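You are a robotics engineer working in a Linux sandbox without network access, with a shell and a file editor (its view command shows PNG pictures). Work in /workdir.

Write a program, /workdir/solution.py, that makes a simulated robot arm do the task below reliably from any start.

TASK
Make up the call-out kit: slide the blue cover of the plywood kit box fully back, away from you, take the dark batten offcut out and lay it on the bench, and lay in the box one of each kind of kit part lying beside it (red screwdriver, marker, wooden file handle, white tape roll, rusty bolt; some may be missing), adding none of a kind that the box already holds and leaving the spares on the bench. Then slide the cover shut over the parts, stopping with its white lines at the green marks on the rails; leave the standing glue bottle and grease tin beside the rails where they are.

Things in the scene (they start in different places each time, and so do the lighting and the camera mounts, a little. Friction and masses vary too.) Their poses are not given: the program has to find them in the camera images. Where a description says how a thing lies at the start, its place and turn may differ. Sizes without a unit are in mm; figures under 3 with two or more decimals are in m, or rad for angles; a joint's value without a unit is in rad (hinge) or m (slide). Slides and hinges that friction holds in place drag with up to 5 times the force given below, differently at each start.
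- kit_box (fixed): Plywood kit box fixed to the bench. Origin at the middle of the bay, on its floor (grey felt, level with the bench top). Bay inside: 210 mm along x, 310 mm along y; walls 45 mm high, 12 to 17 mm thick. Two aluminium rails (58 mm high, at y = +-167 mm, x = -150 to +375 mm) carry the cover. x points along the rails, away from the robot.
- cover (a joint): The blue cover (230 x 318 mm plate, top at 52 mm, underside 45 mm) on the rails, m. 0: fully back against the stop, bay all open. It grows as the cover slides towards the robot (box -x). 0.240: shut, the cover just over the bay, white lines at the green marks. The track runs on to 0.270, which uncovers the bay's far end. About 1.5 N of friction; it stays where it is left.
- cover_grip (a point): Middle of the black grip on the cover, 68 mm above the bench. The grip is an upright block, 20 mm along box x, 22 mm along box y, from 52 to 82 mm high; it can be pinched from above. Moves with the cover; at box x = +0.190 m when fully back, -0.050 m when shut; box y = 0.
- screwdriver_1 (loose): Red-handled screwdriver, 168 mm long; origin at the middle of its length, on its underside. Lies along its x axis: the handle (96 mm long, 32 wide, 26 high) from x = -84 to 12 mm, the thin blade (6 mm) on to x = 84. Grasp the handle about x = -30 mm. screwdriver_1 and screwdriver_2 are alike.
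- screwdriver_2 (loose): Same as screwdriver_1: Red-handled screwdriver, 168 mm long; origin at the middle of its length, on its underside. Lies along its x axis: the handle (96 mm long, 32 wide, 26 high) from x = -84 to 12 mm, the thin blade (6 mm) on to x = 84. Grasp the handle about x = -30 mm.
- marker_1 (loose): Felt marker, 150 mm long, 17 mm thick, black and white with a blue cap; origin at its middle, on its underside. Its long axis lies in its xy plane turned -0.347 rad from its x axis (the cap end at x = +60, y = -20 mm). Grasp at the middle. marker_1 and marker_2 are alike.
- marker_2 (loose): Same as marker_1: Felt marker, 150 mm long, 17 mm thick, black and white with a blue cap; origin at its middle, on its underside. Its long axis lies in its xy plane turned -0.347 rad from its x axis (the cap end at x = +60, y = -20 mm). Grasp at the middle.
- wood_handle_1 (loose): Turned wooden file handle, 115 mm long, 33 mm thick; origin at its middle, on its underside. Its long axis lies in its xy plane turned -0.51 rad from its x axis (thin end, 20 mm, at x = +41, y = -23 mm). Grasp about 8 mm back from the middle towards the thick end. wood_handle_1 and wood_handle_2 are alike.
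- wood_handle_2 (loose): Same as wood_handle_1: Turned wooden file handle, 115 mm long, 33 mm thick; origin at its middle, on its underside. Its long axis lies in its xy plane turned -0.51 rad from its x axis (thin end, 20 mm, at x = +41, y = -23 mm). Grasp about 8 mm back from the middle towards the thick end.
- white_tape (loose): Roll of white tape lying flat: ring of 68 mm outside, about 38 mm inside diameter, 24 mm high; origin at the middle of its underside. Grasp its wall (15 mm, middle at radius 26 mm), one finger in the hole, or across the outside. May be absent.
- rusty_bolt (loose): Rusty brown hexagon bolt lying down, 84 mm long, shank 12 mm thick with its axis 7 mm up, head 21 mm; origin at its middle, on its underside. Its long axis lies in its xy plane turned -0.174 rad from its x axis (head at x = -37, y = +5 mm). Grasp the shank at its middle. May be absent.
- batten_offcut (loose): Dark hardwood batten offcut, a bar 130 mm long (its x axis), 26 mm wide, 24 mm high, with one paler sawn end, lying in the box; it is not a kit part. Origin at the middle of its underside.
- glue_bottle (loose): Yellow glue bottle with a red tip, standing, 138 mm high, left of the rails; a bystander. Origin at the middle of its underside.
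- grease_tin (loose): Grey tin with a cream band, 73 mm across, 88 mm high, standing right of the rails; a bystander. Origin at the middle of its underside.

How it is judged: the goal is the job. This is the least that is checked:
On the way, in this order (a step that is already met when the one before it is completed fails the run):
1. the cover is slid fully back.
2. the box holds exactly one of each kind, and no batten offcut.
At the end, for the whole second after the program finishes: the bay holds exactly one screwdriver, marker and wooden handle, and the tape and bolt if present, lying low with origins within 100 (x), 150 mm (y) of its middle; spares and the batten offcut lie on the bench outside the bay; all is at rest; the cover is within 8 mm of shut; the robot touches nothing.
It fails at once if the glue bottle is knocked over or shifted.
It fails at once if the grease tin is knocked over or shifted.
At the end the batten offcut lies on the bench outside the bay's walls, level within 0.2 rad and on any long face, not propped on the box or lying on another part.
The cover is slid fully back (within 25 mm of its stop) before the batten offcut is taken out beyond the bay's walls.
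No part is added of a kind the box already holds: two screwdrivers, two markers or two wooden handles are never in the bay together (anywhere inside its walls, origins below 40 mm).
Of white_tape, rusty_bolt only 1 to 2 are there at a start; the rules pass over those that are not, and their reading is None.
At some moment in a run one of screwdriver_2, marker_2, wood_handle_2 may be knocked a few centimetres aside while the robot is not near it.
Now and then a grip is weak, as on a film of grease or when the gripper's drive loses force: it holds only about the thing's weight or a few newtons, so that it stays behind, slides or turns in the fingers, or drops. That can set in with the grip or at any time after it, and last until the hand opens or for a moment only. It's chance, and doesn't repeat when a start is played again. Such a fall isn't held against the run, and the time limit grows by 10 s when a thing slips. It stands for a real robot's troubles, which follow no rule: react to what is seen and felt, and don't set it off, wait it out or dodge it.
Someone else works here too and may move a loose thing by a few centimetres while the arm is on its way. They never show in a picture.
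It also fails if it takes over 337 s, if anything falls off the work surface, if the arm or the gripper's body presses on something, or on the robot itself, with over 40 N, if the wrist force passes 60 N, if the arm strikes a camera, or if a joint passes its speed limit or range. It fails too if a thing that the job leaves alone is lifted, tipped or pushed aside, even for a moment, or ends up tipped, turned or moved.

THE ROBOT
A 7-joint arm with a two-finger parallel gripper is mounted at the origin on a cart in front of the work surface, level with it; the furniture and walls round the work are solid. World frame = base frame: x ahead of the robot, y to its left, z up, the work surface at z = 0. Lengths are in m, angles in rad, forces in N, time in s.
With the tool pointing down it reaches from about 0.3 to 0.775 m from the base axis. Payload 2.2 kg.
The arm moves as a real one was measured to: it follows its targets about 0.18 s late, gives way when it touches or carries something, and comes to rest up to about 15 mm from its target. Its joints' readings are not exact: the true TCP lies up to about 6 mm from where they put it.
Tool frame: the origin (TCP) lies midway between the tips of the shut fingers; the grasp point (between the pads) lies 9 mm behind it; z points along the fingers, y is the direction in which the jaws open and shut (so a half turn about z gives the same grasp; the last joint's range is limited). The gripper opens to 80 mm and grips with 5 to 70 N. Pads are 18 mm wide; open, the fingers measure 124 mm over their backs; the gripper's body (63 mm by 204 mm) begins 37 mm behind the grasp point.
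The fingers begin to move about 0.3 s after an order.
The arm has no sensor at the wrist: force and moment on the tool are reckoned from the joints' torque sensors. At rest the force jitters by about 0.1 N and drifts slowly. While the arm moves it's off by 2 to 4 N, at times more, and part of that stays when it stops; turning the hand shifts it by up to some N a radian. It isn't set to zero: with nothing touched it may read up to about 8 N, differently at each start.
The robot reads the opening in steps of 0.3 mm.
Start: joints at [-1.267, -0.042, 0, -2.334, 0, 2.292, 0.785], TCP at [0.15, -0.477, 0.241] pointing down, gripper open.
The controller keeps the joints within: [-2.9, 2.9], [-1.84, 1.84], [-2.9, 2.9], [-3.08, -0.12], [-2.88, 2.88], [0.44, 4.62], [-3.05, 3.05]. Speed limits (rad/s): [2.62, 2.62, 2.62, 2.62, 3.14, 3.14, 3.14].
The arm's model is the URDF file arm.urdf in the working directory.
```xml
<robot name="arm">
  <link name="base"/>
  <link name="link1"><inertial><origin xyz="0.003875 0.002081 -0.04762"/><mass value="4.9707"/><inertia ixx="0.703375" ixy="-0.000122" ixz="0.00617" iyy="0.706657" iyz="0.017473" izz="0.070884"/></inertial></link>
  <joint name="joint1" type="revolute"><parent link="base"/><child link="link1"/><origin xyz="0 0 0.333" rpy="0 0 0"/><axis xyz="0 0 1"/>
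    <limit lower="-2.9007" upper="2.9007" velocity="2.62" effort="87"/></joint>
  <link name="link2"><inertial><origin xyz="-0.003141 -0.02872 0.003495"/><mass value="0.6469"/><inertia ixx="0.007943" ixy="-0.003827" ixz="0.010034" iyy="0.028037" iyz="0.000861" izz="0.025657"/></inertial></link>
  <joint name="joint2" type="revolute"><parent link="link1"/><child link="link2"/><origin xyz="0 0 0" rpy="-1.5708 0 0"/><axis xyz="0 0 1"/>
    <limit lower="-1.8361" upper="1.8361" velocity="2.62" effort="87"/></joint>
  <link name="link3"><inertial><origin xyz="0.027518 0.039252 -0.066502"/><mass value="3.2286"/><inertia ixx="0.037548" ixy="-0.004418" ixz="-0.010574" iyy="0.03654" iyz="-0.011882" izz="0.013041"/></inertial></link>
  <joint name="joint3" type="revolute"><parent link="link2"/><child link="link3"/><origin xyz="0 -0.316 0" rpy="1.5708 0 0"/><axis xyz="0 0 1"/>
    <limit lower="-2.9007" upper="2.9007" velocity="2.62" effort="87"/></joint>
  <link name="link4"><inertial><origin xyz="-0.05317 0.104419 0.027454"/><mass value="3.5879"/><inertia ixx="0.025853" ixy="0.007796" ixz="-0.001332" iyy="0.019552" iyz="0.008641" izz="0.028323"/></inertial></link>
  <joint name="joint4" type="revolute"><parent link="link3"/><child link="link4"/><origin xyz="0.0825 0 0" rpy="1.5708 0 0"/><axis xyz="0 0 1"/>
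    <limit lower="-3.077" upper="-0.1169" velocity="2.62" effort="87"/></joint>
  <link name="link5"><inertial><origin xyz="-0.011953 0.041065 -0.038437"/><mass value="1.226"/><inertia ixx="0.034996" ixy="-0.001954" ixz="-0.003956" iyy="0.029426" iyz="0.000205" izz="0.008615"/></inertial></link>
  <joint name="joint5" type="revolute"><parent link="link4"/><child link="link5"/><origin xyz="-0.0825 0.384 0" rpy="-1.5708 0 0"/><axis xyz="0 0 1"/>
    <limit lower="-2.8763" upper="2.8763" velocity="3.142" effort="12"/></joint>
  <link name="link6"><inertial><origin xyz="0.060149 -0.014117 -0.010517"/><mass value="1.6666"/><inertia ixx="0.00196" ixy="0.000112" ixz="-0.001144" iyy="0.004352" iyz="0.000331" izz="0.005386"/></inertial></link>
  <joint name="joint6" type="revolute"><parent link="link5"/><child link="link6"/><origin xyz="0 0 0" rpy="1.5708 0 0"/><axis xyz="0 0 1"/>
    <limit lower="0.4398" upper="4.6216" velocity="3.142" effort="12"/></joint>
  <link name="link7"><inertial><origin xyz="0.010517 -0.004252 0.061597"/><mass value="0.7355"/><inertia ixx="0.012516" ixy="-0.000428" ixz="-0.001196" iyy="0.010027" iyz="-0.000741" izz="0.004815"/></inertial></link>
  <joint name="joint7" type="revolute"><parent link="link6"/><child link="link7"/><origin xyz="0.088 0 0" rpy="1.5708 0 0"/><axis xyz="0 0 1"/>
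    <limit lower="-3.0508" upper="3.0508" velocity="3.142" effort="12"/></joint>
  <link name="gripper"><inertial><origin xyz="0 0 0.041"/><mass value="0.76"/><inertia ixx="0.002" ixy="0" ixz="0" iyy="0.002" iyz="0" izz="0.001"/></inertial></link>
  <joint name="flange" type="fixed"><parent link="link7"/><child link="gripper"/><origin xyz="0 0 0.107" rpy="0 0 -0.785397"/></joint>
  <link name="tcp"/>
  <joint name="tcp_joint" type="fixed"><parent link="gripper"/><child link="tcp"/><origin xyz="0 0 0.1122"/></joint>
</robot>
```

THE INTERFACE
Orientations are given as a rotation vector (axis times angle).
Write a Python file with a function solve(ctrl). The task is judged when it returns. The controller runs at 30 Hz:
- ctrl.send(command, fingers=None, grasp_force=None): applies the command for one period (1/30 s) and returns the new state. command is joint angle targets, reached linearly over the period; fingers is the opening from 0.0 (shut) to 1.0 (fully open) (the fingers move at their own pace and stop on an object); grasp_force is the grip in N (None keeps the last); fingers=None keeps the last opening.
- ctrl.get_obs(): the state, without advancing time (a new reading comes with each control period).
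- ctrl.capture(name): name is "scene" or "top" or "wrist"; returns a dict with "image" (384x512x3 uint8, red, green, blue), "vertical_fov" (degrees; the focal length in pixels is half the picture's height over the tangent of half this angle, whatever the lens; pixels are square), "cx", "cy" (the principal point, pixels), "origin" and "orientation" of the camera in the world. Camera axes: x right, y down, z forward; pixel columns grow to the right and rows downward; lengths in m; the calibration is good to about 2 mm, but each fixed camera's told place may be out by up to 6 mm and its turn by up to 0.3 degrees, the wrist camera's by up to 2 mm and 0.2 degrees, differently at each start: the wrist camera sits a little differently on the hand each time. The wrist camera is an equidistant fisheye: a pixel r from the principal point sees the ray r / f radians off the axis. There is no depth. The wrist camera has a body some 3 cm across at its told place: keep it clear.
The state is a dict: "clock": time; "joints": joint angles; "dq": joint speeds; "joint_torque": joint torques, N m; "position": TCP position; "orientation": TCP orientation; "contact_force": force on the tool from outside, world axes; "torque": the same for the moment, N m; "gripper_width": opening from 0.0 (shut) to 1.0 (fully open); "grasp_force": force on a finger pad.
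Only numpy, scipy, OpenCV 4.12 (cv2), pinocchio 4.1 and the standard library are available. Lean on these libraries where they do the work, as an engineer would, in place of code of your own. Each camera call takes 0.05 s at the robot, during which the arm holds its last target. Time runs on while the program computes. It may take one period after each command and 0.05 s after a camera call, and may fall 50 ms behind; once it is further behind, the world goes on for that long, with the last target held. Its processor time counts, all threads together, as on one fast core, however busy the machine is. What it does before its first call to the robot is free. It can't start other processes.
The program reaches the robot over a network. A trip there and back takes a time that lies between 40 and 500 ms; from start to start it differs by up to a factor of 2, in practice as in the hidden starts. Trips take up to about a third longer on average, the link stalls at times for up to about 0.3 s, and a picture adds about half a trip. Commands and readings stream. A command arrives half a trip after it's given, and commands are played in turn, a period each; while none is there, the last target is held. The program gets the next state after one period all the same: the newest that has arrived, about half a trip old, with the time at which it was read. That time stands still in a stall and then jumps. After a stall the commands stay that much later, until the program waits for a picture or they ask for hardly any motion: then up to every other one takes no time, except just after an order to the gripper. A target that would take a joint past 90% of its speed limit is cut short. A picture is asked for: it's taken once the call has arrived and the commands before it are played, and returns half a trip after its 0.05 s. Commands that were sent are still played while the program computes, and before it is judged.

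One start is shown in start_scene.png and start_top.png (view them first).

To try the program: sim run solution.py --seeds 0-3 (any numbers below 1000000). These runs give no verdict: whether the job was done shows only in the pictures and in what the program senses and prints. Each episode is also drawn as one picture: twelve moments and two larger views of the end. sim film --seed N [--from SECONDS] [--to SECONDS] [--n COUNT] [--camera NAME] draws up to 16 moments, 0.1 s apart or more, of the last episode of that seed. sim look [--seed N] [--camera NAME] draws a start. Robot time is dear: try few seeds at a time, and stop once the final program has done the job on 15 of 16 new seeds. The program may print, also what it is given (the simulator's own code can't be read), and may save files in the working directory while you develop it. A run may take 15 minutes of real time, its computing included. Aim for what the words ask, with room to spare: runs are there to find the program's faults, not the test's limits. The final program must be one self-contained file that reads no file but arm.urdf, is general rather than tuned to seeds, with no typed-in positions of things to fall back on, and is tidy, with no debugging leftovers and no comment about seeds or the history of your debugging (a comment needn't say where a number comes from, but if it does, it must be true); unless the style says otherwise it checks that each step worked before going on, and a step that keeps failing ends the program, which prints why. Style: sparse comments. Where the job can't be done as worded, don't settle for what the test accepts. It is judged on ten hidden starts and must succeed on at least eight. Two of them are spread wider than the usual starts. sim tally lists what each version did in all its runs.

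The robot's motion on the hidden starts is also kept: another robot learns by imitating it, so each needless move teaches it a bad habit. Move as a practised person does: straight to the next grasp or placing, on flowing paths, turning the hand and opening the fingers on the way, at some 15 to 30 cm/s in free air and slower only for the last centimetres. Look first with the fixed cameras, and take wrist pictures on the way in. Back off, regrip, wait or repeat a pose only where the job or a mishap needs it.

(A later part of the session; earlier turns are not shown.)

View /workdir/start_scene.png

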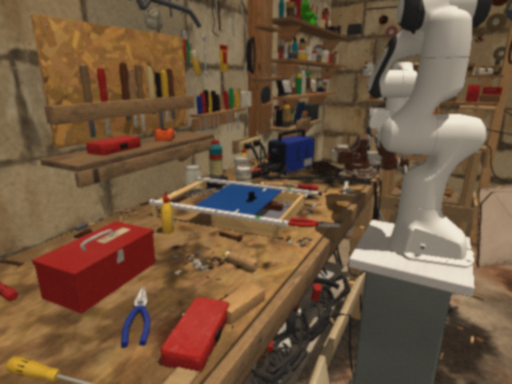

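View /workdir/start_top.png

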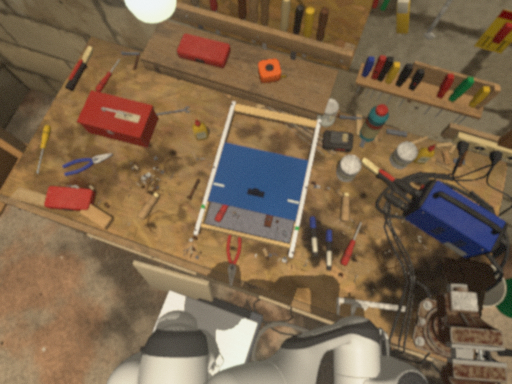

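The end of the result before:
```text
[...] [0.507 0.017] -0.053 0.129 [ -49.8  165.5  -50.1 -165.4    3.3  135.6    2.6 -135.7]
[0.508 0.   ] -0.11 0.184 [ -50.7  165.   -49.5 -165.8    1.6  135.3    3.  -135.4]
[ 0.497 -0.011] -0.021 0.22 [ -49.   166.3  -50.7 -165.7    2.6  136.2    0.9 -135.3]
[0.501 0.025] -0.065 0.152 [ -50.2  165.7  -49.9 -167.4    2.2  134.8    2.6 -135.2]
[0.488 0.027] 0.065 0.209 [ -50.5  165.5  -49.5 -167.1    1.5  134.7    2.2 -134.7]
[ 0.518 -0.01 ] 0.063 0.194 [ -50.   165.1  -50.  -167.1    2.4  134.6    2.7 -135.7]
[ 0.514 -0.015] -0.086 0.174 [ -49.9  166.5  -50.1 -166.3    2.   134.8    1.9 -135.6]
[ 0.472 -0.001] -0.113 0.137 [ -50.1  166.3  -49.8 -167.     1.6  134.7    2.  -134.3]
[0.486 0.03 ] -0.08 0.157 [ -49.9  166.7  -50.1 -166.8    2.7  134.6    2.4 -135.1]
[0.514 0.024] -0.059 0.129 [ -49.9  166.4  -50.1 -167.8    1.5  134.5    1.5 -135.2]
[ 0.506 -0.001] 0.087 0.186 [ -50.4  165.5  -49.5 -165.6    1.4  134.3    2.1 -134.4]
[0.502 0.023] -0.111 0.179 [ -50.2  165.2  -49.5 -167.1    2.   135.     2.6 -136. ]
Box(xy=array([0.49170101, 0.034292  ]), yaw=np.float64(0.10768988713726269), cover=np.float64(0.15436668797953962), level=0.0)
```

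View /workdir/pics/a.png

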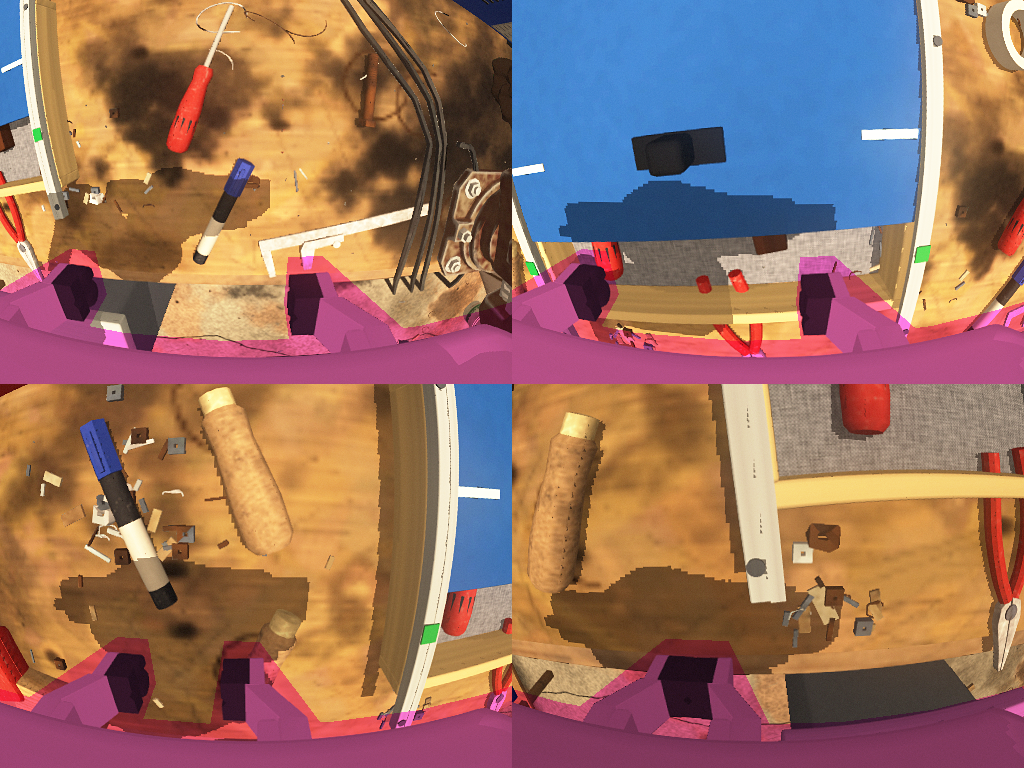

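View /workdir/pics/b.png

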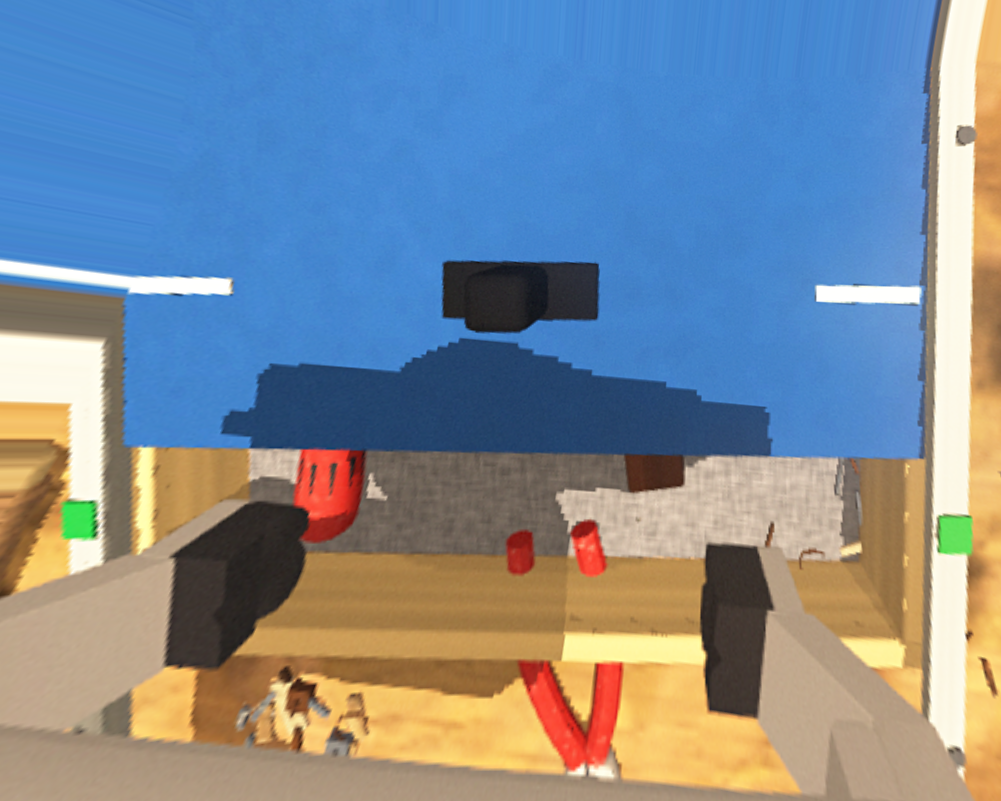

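```bash
cd /workdir; cat >> dev/p_view.py <<'E'

    def refine(self, view, travel=0.02):
        """Fits box and cover to the green marks and white lines; False if no white line is found."""
        def landmarks(box):
            spots = [(GRIP_BACK - box.cover, y) for y in (LINE_Y, -LINE_Y)] + [(MARK_X, y) for y in (RAIL_Y, -RAIL_Y)]
            return np.array(spots), np.array([COVER_TOP, COVER_TOP, RAIL_TOP, RAIL_TOP])

        spots, heights = landmarks(self)
        found = [self._spot(view, spot - [0, 0.006 * np.sign(spot[1])], (travel, 0.032), COVER_TOP, self._line_test)
                 for spot in spots[:2]]
        found += [self._spot(view, spot, (0.03, 0.025), RAIL_TOP, is_green) for spot in spots[2:]]
        use = [i for i, xy in enumerate(found) if xy is not None]
        if not use or use[0] > 1:
            return False
        pixels = view.project(np.c_[[found[i] for i in use], heights[use] + self.level])
        prior = np.r_[self.xy, self.yaw, self.cover, self.level]
        trust = 1 / np.array([0.006, 0.008, 0.02, travel, 0.004 if view.wrist else 1e-5])

        def misfit(p):
            box = Box(p[:2], *p[2:])
            points = np.c_[box.world(landmarks(box)[0][use]), heights[use] + box.level]
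            return np.r_[(view.project(points) - pixels).ravel(), (p - prior) * trust]

        fit = least_squares(misfit, prior, x_scale=0.01).x
        self.xy, (self.yaw, self.cover, self.level) = fit[:2], fit[2:]
        return True

    @staticmethod
    def _line_test(colour):
        blue = is_blue(colour).astype(np.uint8)
        return is_white_line(colour) & (cv2.morphologyEx(blue, cv2.MORPH_CLOSE, np.ones((19, 1))) > 0)
E
cat dev/p_arm.py dev/p_view.py > dev/base.py
cat > dev/rec.py <<'E'

import pickle as _p, time as _t, traceback as _tb
_solve=solve
class _Rec:
    def __init__(s,c): s.c=c; s.log=[]; s.pics=[]; s.arm=None
    def get_obs(s): return s.c.get_obs()
    def send(s,q,fingers=None,grasp_force=None):
        o=s.c.send(q,fingers=fingers,grasp_force=grasp_force); s.log.append((q,_A[0].q.copy(),fingers,o)); return o
    def capture(s,n):
        r=s.c.capture(n); s.pics.append((n,r,s.c.get_obs(),len(s.log))); return r
_A=[]
_ai=Arm.__init__
def _init(self,c): _A[:]=[self]; _ai(self,c)
Arm.__init__=_init
def solve(ctrl):
    r=_Rec(ctrl)
    try: _solve(r)
    except Exception: print(_tb.format_exc())
    finally:
        o=r.pics[0][1]['origin']; tag='%04d'%(int(abs(o[0]*1e6+o[1]*1e7))%10000); print('tag',tag)
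        _p.dump((r.log,r.pics),open('data/%s_%s.pkl'%(globals().get('_PRE','run'),tag),'wb'))
E
cat > dev/g.py <<'E'
_PRE='g'
def solve(ctrl):
    arm=Arm(ctrl); top=arm.look('top'); arm.look('top'); arm.look('scene'); box=Box.find(top); box.refine(top); print(box)
    def err(n):
        arm.hold(.6); print(n,((arm.obs['position']-arm.pose[:3])*1e3).round(1),arm.obs['contact_force'].round(1),round(arm.width,4),round(arm.obs['grasp_force'],1))
    arm.move([(np.array([.47,-.34,.24,0,0]),FAST)]); arm.look()
    arm.move([(np.array([.47,-.32,.15,0,0]),FAST)]); arm.look()
    arm.opening=.05
    arm.move([(np.r_[box.world([GRIP_BACK-box.cover-.03,.02]),.18,box.yaw,0],FAST)]); print(box.refine(arm.look()),box)
    g=np.r_[box.grip(),.06+box.level,box.yaw,0]
    arm.move([(at_height(g,.1),MEDIUM),(g,.08)]); arm.opening=0; err('grip'); arm.hold(.5)
    arm.move([(np.r_[box.grip(0),g[2:]],MEDIUM)]); err('back'); arm.opening=.06; arm.hold(.7)
    arm.move([(at_height(arm.pose,.11),MEDIUM),(np.r_[box.world([.03,.0]),.19,box.yaw,0],FAST)]); box.cover=0; print(box.refine(arm.look()),box)
    arm.move([(np.r_[box.world([-.02,.0]),.14,box.yaw,.15],FAST)]);arm.look(); err('lean')
    arm.move([(np.array([.47,.33,.24,0,0]),FAST)]); arm.look()
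    arm.move([(np.array([.45,.32,.15,0,0]),FAST)]); arm.look(); arm.look('top')
E
cat dev/base.py dev/g.py dev/rec.py > dev/gather.py; sim run dev/gather.py --seeds 0-3
```

```text
seed 0: ran (22.95 s)
  peaks (forces smoothed over 0.04 s; joint_speed as a share of its limit): {'wrist_N': 7.99, 'joint_speed': 0.37}
  printed:
    Box(xy=array([ 0.50541458, -0.01406662]), yaw=np.float64(-0.12237479442288086), cover=np.float64(0.2015060597774066), level=np.float64(-2.48157420323935e-10))
    True Box(xy=array([ 0.50254332, -0.0179563 ]), yaw=np.float64(-0.12906987045556428), cover=np.float64(0.2012008059906032), level=np.float64(0.003572345343775681))
    grip [0.2 0.2 0.1] [-5.9 -1.8 -2. ] 0.05 0.0
    back [-8.2  5.1  1.6] [-12.4   1.7   0.1] 0.0217 30.1
    True Box(xy=array([ 0.50238318, -0.01718395]), yaw=np.float64(-0.12791318124861523), cover=np.float64(0.007704456523996381), level=np.float64(0.0034954746986944063))
    lean [ 0.3  0.1 -0.9] [-5.8 -0.9 -2.2] 0.0599 0.0
    tag 2569
seed 1: ran (21.95 s)
  peaks (forces smoothed over 0.04 s; joint_speed as a share of its limit): {'wrist_N': 7.87, 'joint_speed': 0.37}
  printed:
    Box(xy=array([0.49176096, 0.03428035]), yaw=np.float64(0.10677787212045248), cover=np.float64(0.1515216763530508), level=np.float64(-3.091860868670545e-09))
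    True Box(xy=array([0.49710531, 0.02554734]), yaw=np.float64(0.09549856784528822), cover=np.float64(0.15020505060606942), level=np.float64(0.001954677445751779))
    grip [0.3 0.2 0. ] [ 1.4  3.6 -0. ] 0.05 0.0
    back [-7.9  0.6  1.2] [-4.3  2.8  0.4] 0.0217 30.1
    True Box(xy=array([0.49609446, 0.02467078]), yaw=np.float64(0.09939628101330922), cover=np.float64(0.00563894316752812), level=np.float64(0.003066035104230582))
    lean [ 0.2  0.2 -0.2] [-0.1  3.6 -1. ] 0.0599 0.0
    tag 9699
seed 2: ran (21.26 s)
  peaks (forces smoothed over 0.04 s; joint_speed as a share of its limit): {'wrist_N': 8.91, 'joint_speed': 0.36}; upsets: ['screwdriver_2 was moved 19 mm at 3.9 s']
  printed:
    Box(xy=array([ 0.49119103, -0.01054935]), yaw=np.float64(-0.09920627531027905), cover=np.float64(0.17996565500532008), level=np.float64(-9.257985995868679e-10))
    True Box(xy=array([ 0.48717694, -0.01583161]), yaw=np.float64(-0.11405873889161851), cover=np.float64(0.1799294872898909), level=np.float64(0.0025745885718790854))
    grip [0.2 0.2 0. ] [-0.1  0.9 -2.1] 0.0497 0.0
    back [-10.    5.4   1.4] [-7.4  2.6  1.4] 0.0217 30.1
    True Box(xy=array([ 0.4862451 , -0.01569956]), yaw=np.float64(-0.11073743302927685), cover=np.float64(0.008764964671155636), level=np.float64(0.00306690125766294))
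    lean [ 0.4  0.1 -0.7] [-1.   2.2 -1.3] 0.0599 0.0
    tag 8673
seed 3: ran (20.4 s)
  peaks (forces smoothed over 0.04 s; joint_speed as a share of its limit): {'wrist_N': 6.72, 'joint_speed': 0.36}; upsets: ['screwdriver_2 was moved 25 mm at 2.6 s']
  printed:
    Box(xy=array([ 0.47908282, -0.02013132]), yaw=np.float64(0.020226916072030497), cover=np.float64(0.12985723049463893), level=np.float64(-1.5003852011774762e-09))
    True Box(xy=array([ 0.48106988, -0.01952207]), yaw=np.float64(0.005721359759366274), cover=np.float64(0.12830373806497883), level=np.float64(0.004370551906578322))
    grip [0.3 0.4 0. ] [-0.9 -0.3 -0.1] 0.0492 0.0
    back [-5.7  3.9  1. ] [-6.2  1.9  1.1] 0.0217 30.1
    True Box(xy=array([ 0.48103511, -0.01895465]), yaw=np.float64(0.008073951829724679), cover=np.float64(0.005589745638732883), level=np.float64(0.004261048906032616))
    lean [ 0.   0.1 -0.1] [-2.1  0.2 -0.3] 0.0599 0.0
    tag 7684
seed 0 drawn, picture: /workdir/pics/film_26_0.png
seed 1 drawn, picture: /workdir/pics/film_26_1.png
seed 2 drawn, picture: /workdir/pics/film_26_2.png
seed 3 drawn, picture: /workdir/pics/film_26_3.png
4 run
```

```bash
cd /workdir; sim run dev/gather.py --seeds 4-11 | grep -v drawn| grep -v Box; cat > dev/v6.py <<'E'
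from lib import *
import sys,os
fs=sorted(glob.glob('data/g_*'),key=os.path.getmtime)
for n in range(3):
    rows=[]
    for f in fs[4*n:4*n+4]:
        log,pics=pickle.load(open(f,'rb')); rows.append(np.hstack([pics[k][1]['image'] for k in (3,6,7,8)]))
    save(f'pics/o{n}.png',np.vstack(rows))
E
python3 dev/v6.py
```

View /workdir/pics/o0.png

View /workdir/pics/o1.png

View /workdir/pics/o2.png

```text
seed 4: ran (23.07 s)
  peaks (forces smoothed over 0.04 s; joint_speed as a share of its limit): {'wrist_N': 6.73, 'joint_speed': 0.39}
  printed:
    grip [0.2 0.2 0.1] [ 2.3 -2.4  0.3] 0.05 0.0
    back [-6.6  4.3  1.4] [-3.1  1.3  1.7] 0.0217 30.1
    lean [-0.1  0.2  0.2] [ 1.9 -1.4 -0.4] 0.0599 0.0
    tag 5442
seed 5: ran (21.05 s)
  peaks (forces smoothed over 0.04 s; joint_speed as a share of its limit): {'wrist_N': 8.91, 'joint_speed': 0.38}
  printed:
    grip [0.2 0.3 0.1] [-1.  -4.   0.3] 0.046 0.0
    back [-9.7  5.2  1.1] [-7.4 -2.3  1.1] 0.0217 30.1
    lean [ 0.3  0.1 -0.9] [-2.7 -4.4 -0.6] 0.0599 0.0
    tag 9177
seed 6: ran (23.58 s)
  peaks (forces smoothed over 0.04 s; joint_speed as a share of its limit): {'wrist_N': 8.05, 'joint_speed': 0.37}; upsets: ['screwdriver_2 knocked at 17.1 s']
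  printed:
    grip [ 0.2  0.1 -0.1] [-4.  -0.8  0.2] 0.05 0.0
    back [-2.9  4.8  1.6] [-6.7  1.7  1.7] 0.0217 30.2
    lean [ 0.5  0.1 -0.6] [-4.5 -0.1  0.2] 0.0599 0.0
    tag 8634
seed 7: ran (20.97 s)
  peaks (forces smoothed over 0.04 s; joint_speed as a share of its limit): {'wrist_N': 8.92, 'joint_speed': 0.37}
  printed:
    grip [0.2 0.4 0. ] [-1.3 -1.6  0.1] 0.0465 0.0
    back [-10.3   3.7   1.2] [-7.9  0.8  2.2] 0.0217 30.1
    lean [ 0.3  0.1 -0.8] [-1.5 -1.   0.2] 0.0599 0.0
    tag 9123
seed 8: ran (22.27 s)
  peaks (forces smoothed over 0.04 s; joint_speed as a share of its limit): {'wrist_N': 7.81, 'joint_speed': 0.35}; upsets: ['screwdriver_2 was moved 16 mm at 4.6 s', 'wood_handle_2 knocked at 13.5 s']
  printed:
    grip [0.3 0.2 0.1] [7.  0.9 1.3] 0.05 0.0
    back [-8.   4.2  1.5] [-0.   3.2  3.4] 0.0217 30.3
    lean [ 0.2  0.1 -0.7] [ 6.2 -0.6 -0.1] 0.0599 0.0
    tag 5773
seed 9: ran (22.96 s)
  peaks (forces smoothed over 0.04 s; joint_speed as a share of its limit): {'wrist_N': 6.79, 'joint_speed': 0.38}; upsets: ['screwdriver_2 was moved 22 mm at 4.7 s']
  printed:
    grip [0.2 0.2 0. ] [-2.   2.2 -0.4] 0.05 0.0
    back [-3.2  4.7  1.5] [-4.5  4.5  0.7] 0.0217 30.2
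    lean [ 0.2  0.2 -0.6] [-2.7  1.6 -0.6] 0.0599 0.0
    tag 9476
seed 10: ran (23.17 s)
  peaks (forces smoothed over 0.04 s; joint_speed as a share of its limit): {'wrist_N': 14.69, 'joint_speed': 0.37}; upsets: ['marker_2 knocked at 14.0 s']
  printed:
    grip [0.1 0.3 0.3] [ 0.9  0.8 -0. ] 0.05 0.0
    back [-19.5   3.7   1.4] [-11.8   0.5   5.8] 0.0217 30.0
    lean [ 0.2  0.1 -0.6] [2.1 1.3 1.5] 0.0599 0.0
    tag 3797
seed 11: ran (22.25 s)
  peaks (forces smoothed over 0.04 s; joint_speed as a share of its limit): {'wrist_N': 7.99, 'joint_speed': 0.35}; upsets: ['wood_handle_2 knocked at 20.1 s']
  printed:
    grip [0.1 0.3 0. ] [0.1 0.5 0. ] 0.05 0.0
    back [-8.5  5.9  1.1] [-4.6  3.4  1.1] 0.0217 30.1
    lean [-0.4  0.1  0.4] [ 1.2  0.5 -0.7] 0.0599 0.0
    tag 3038
8 run
```

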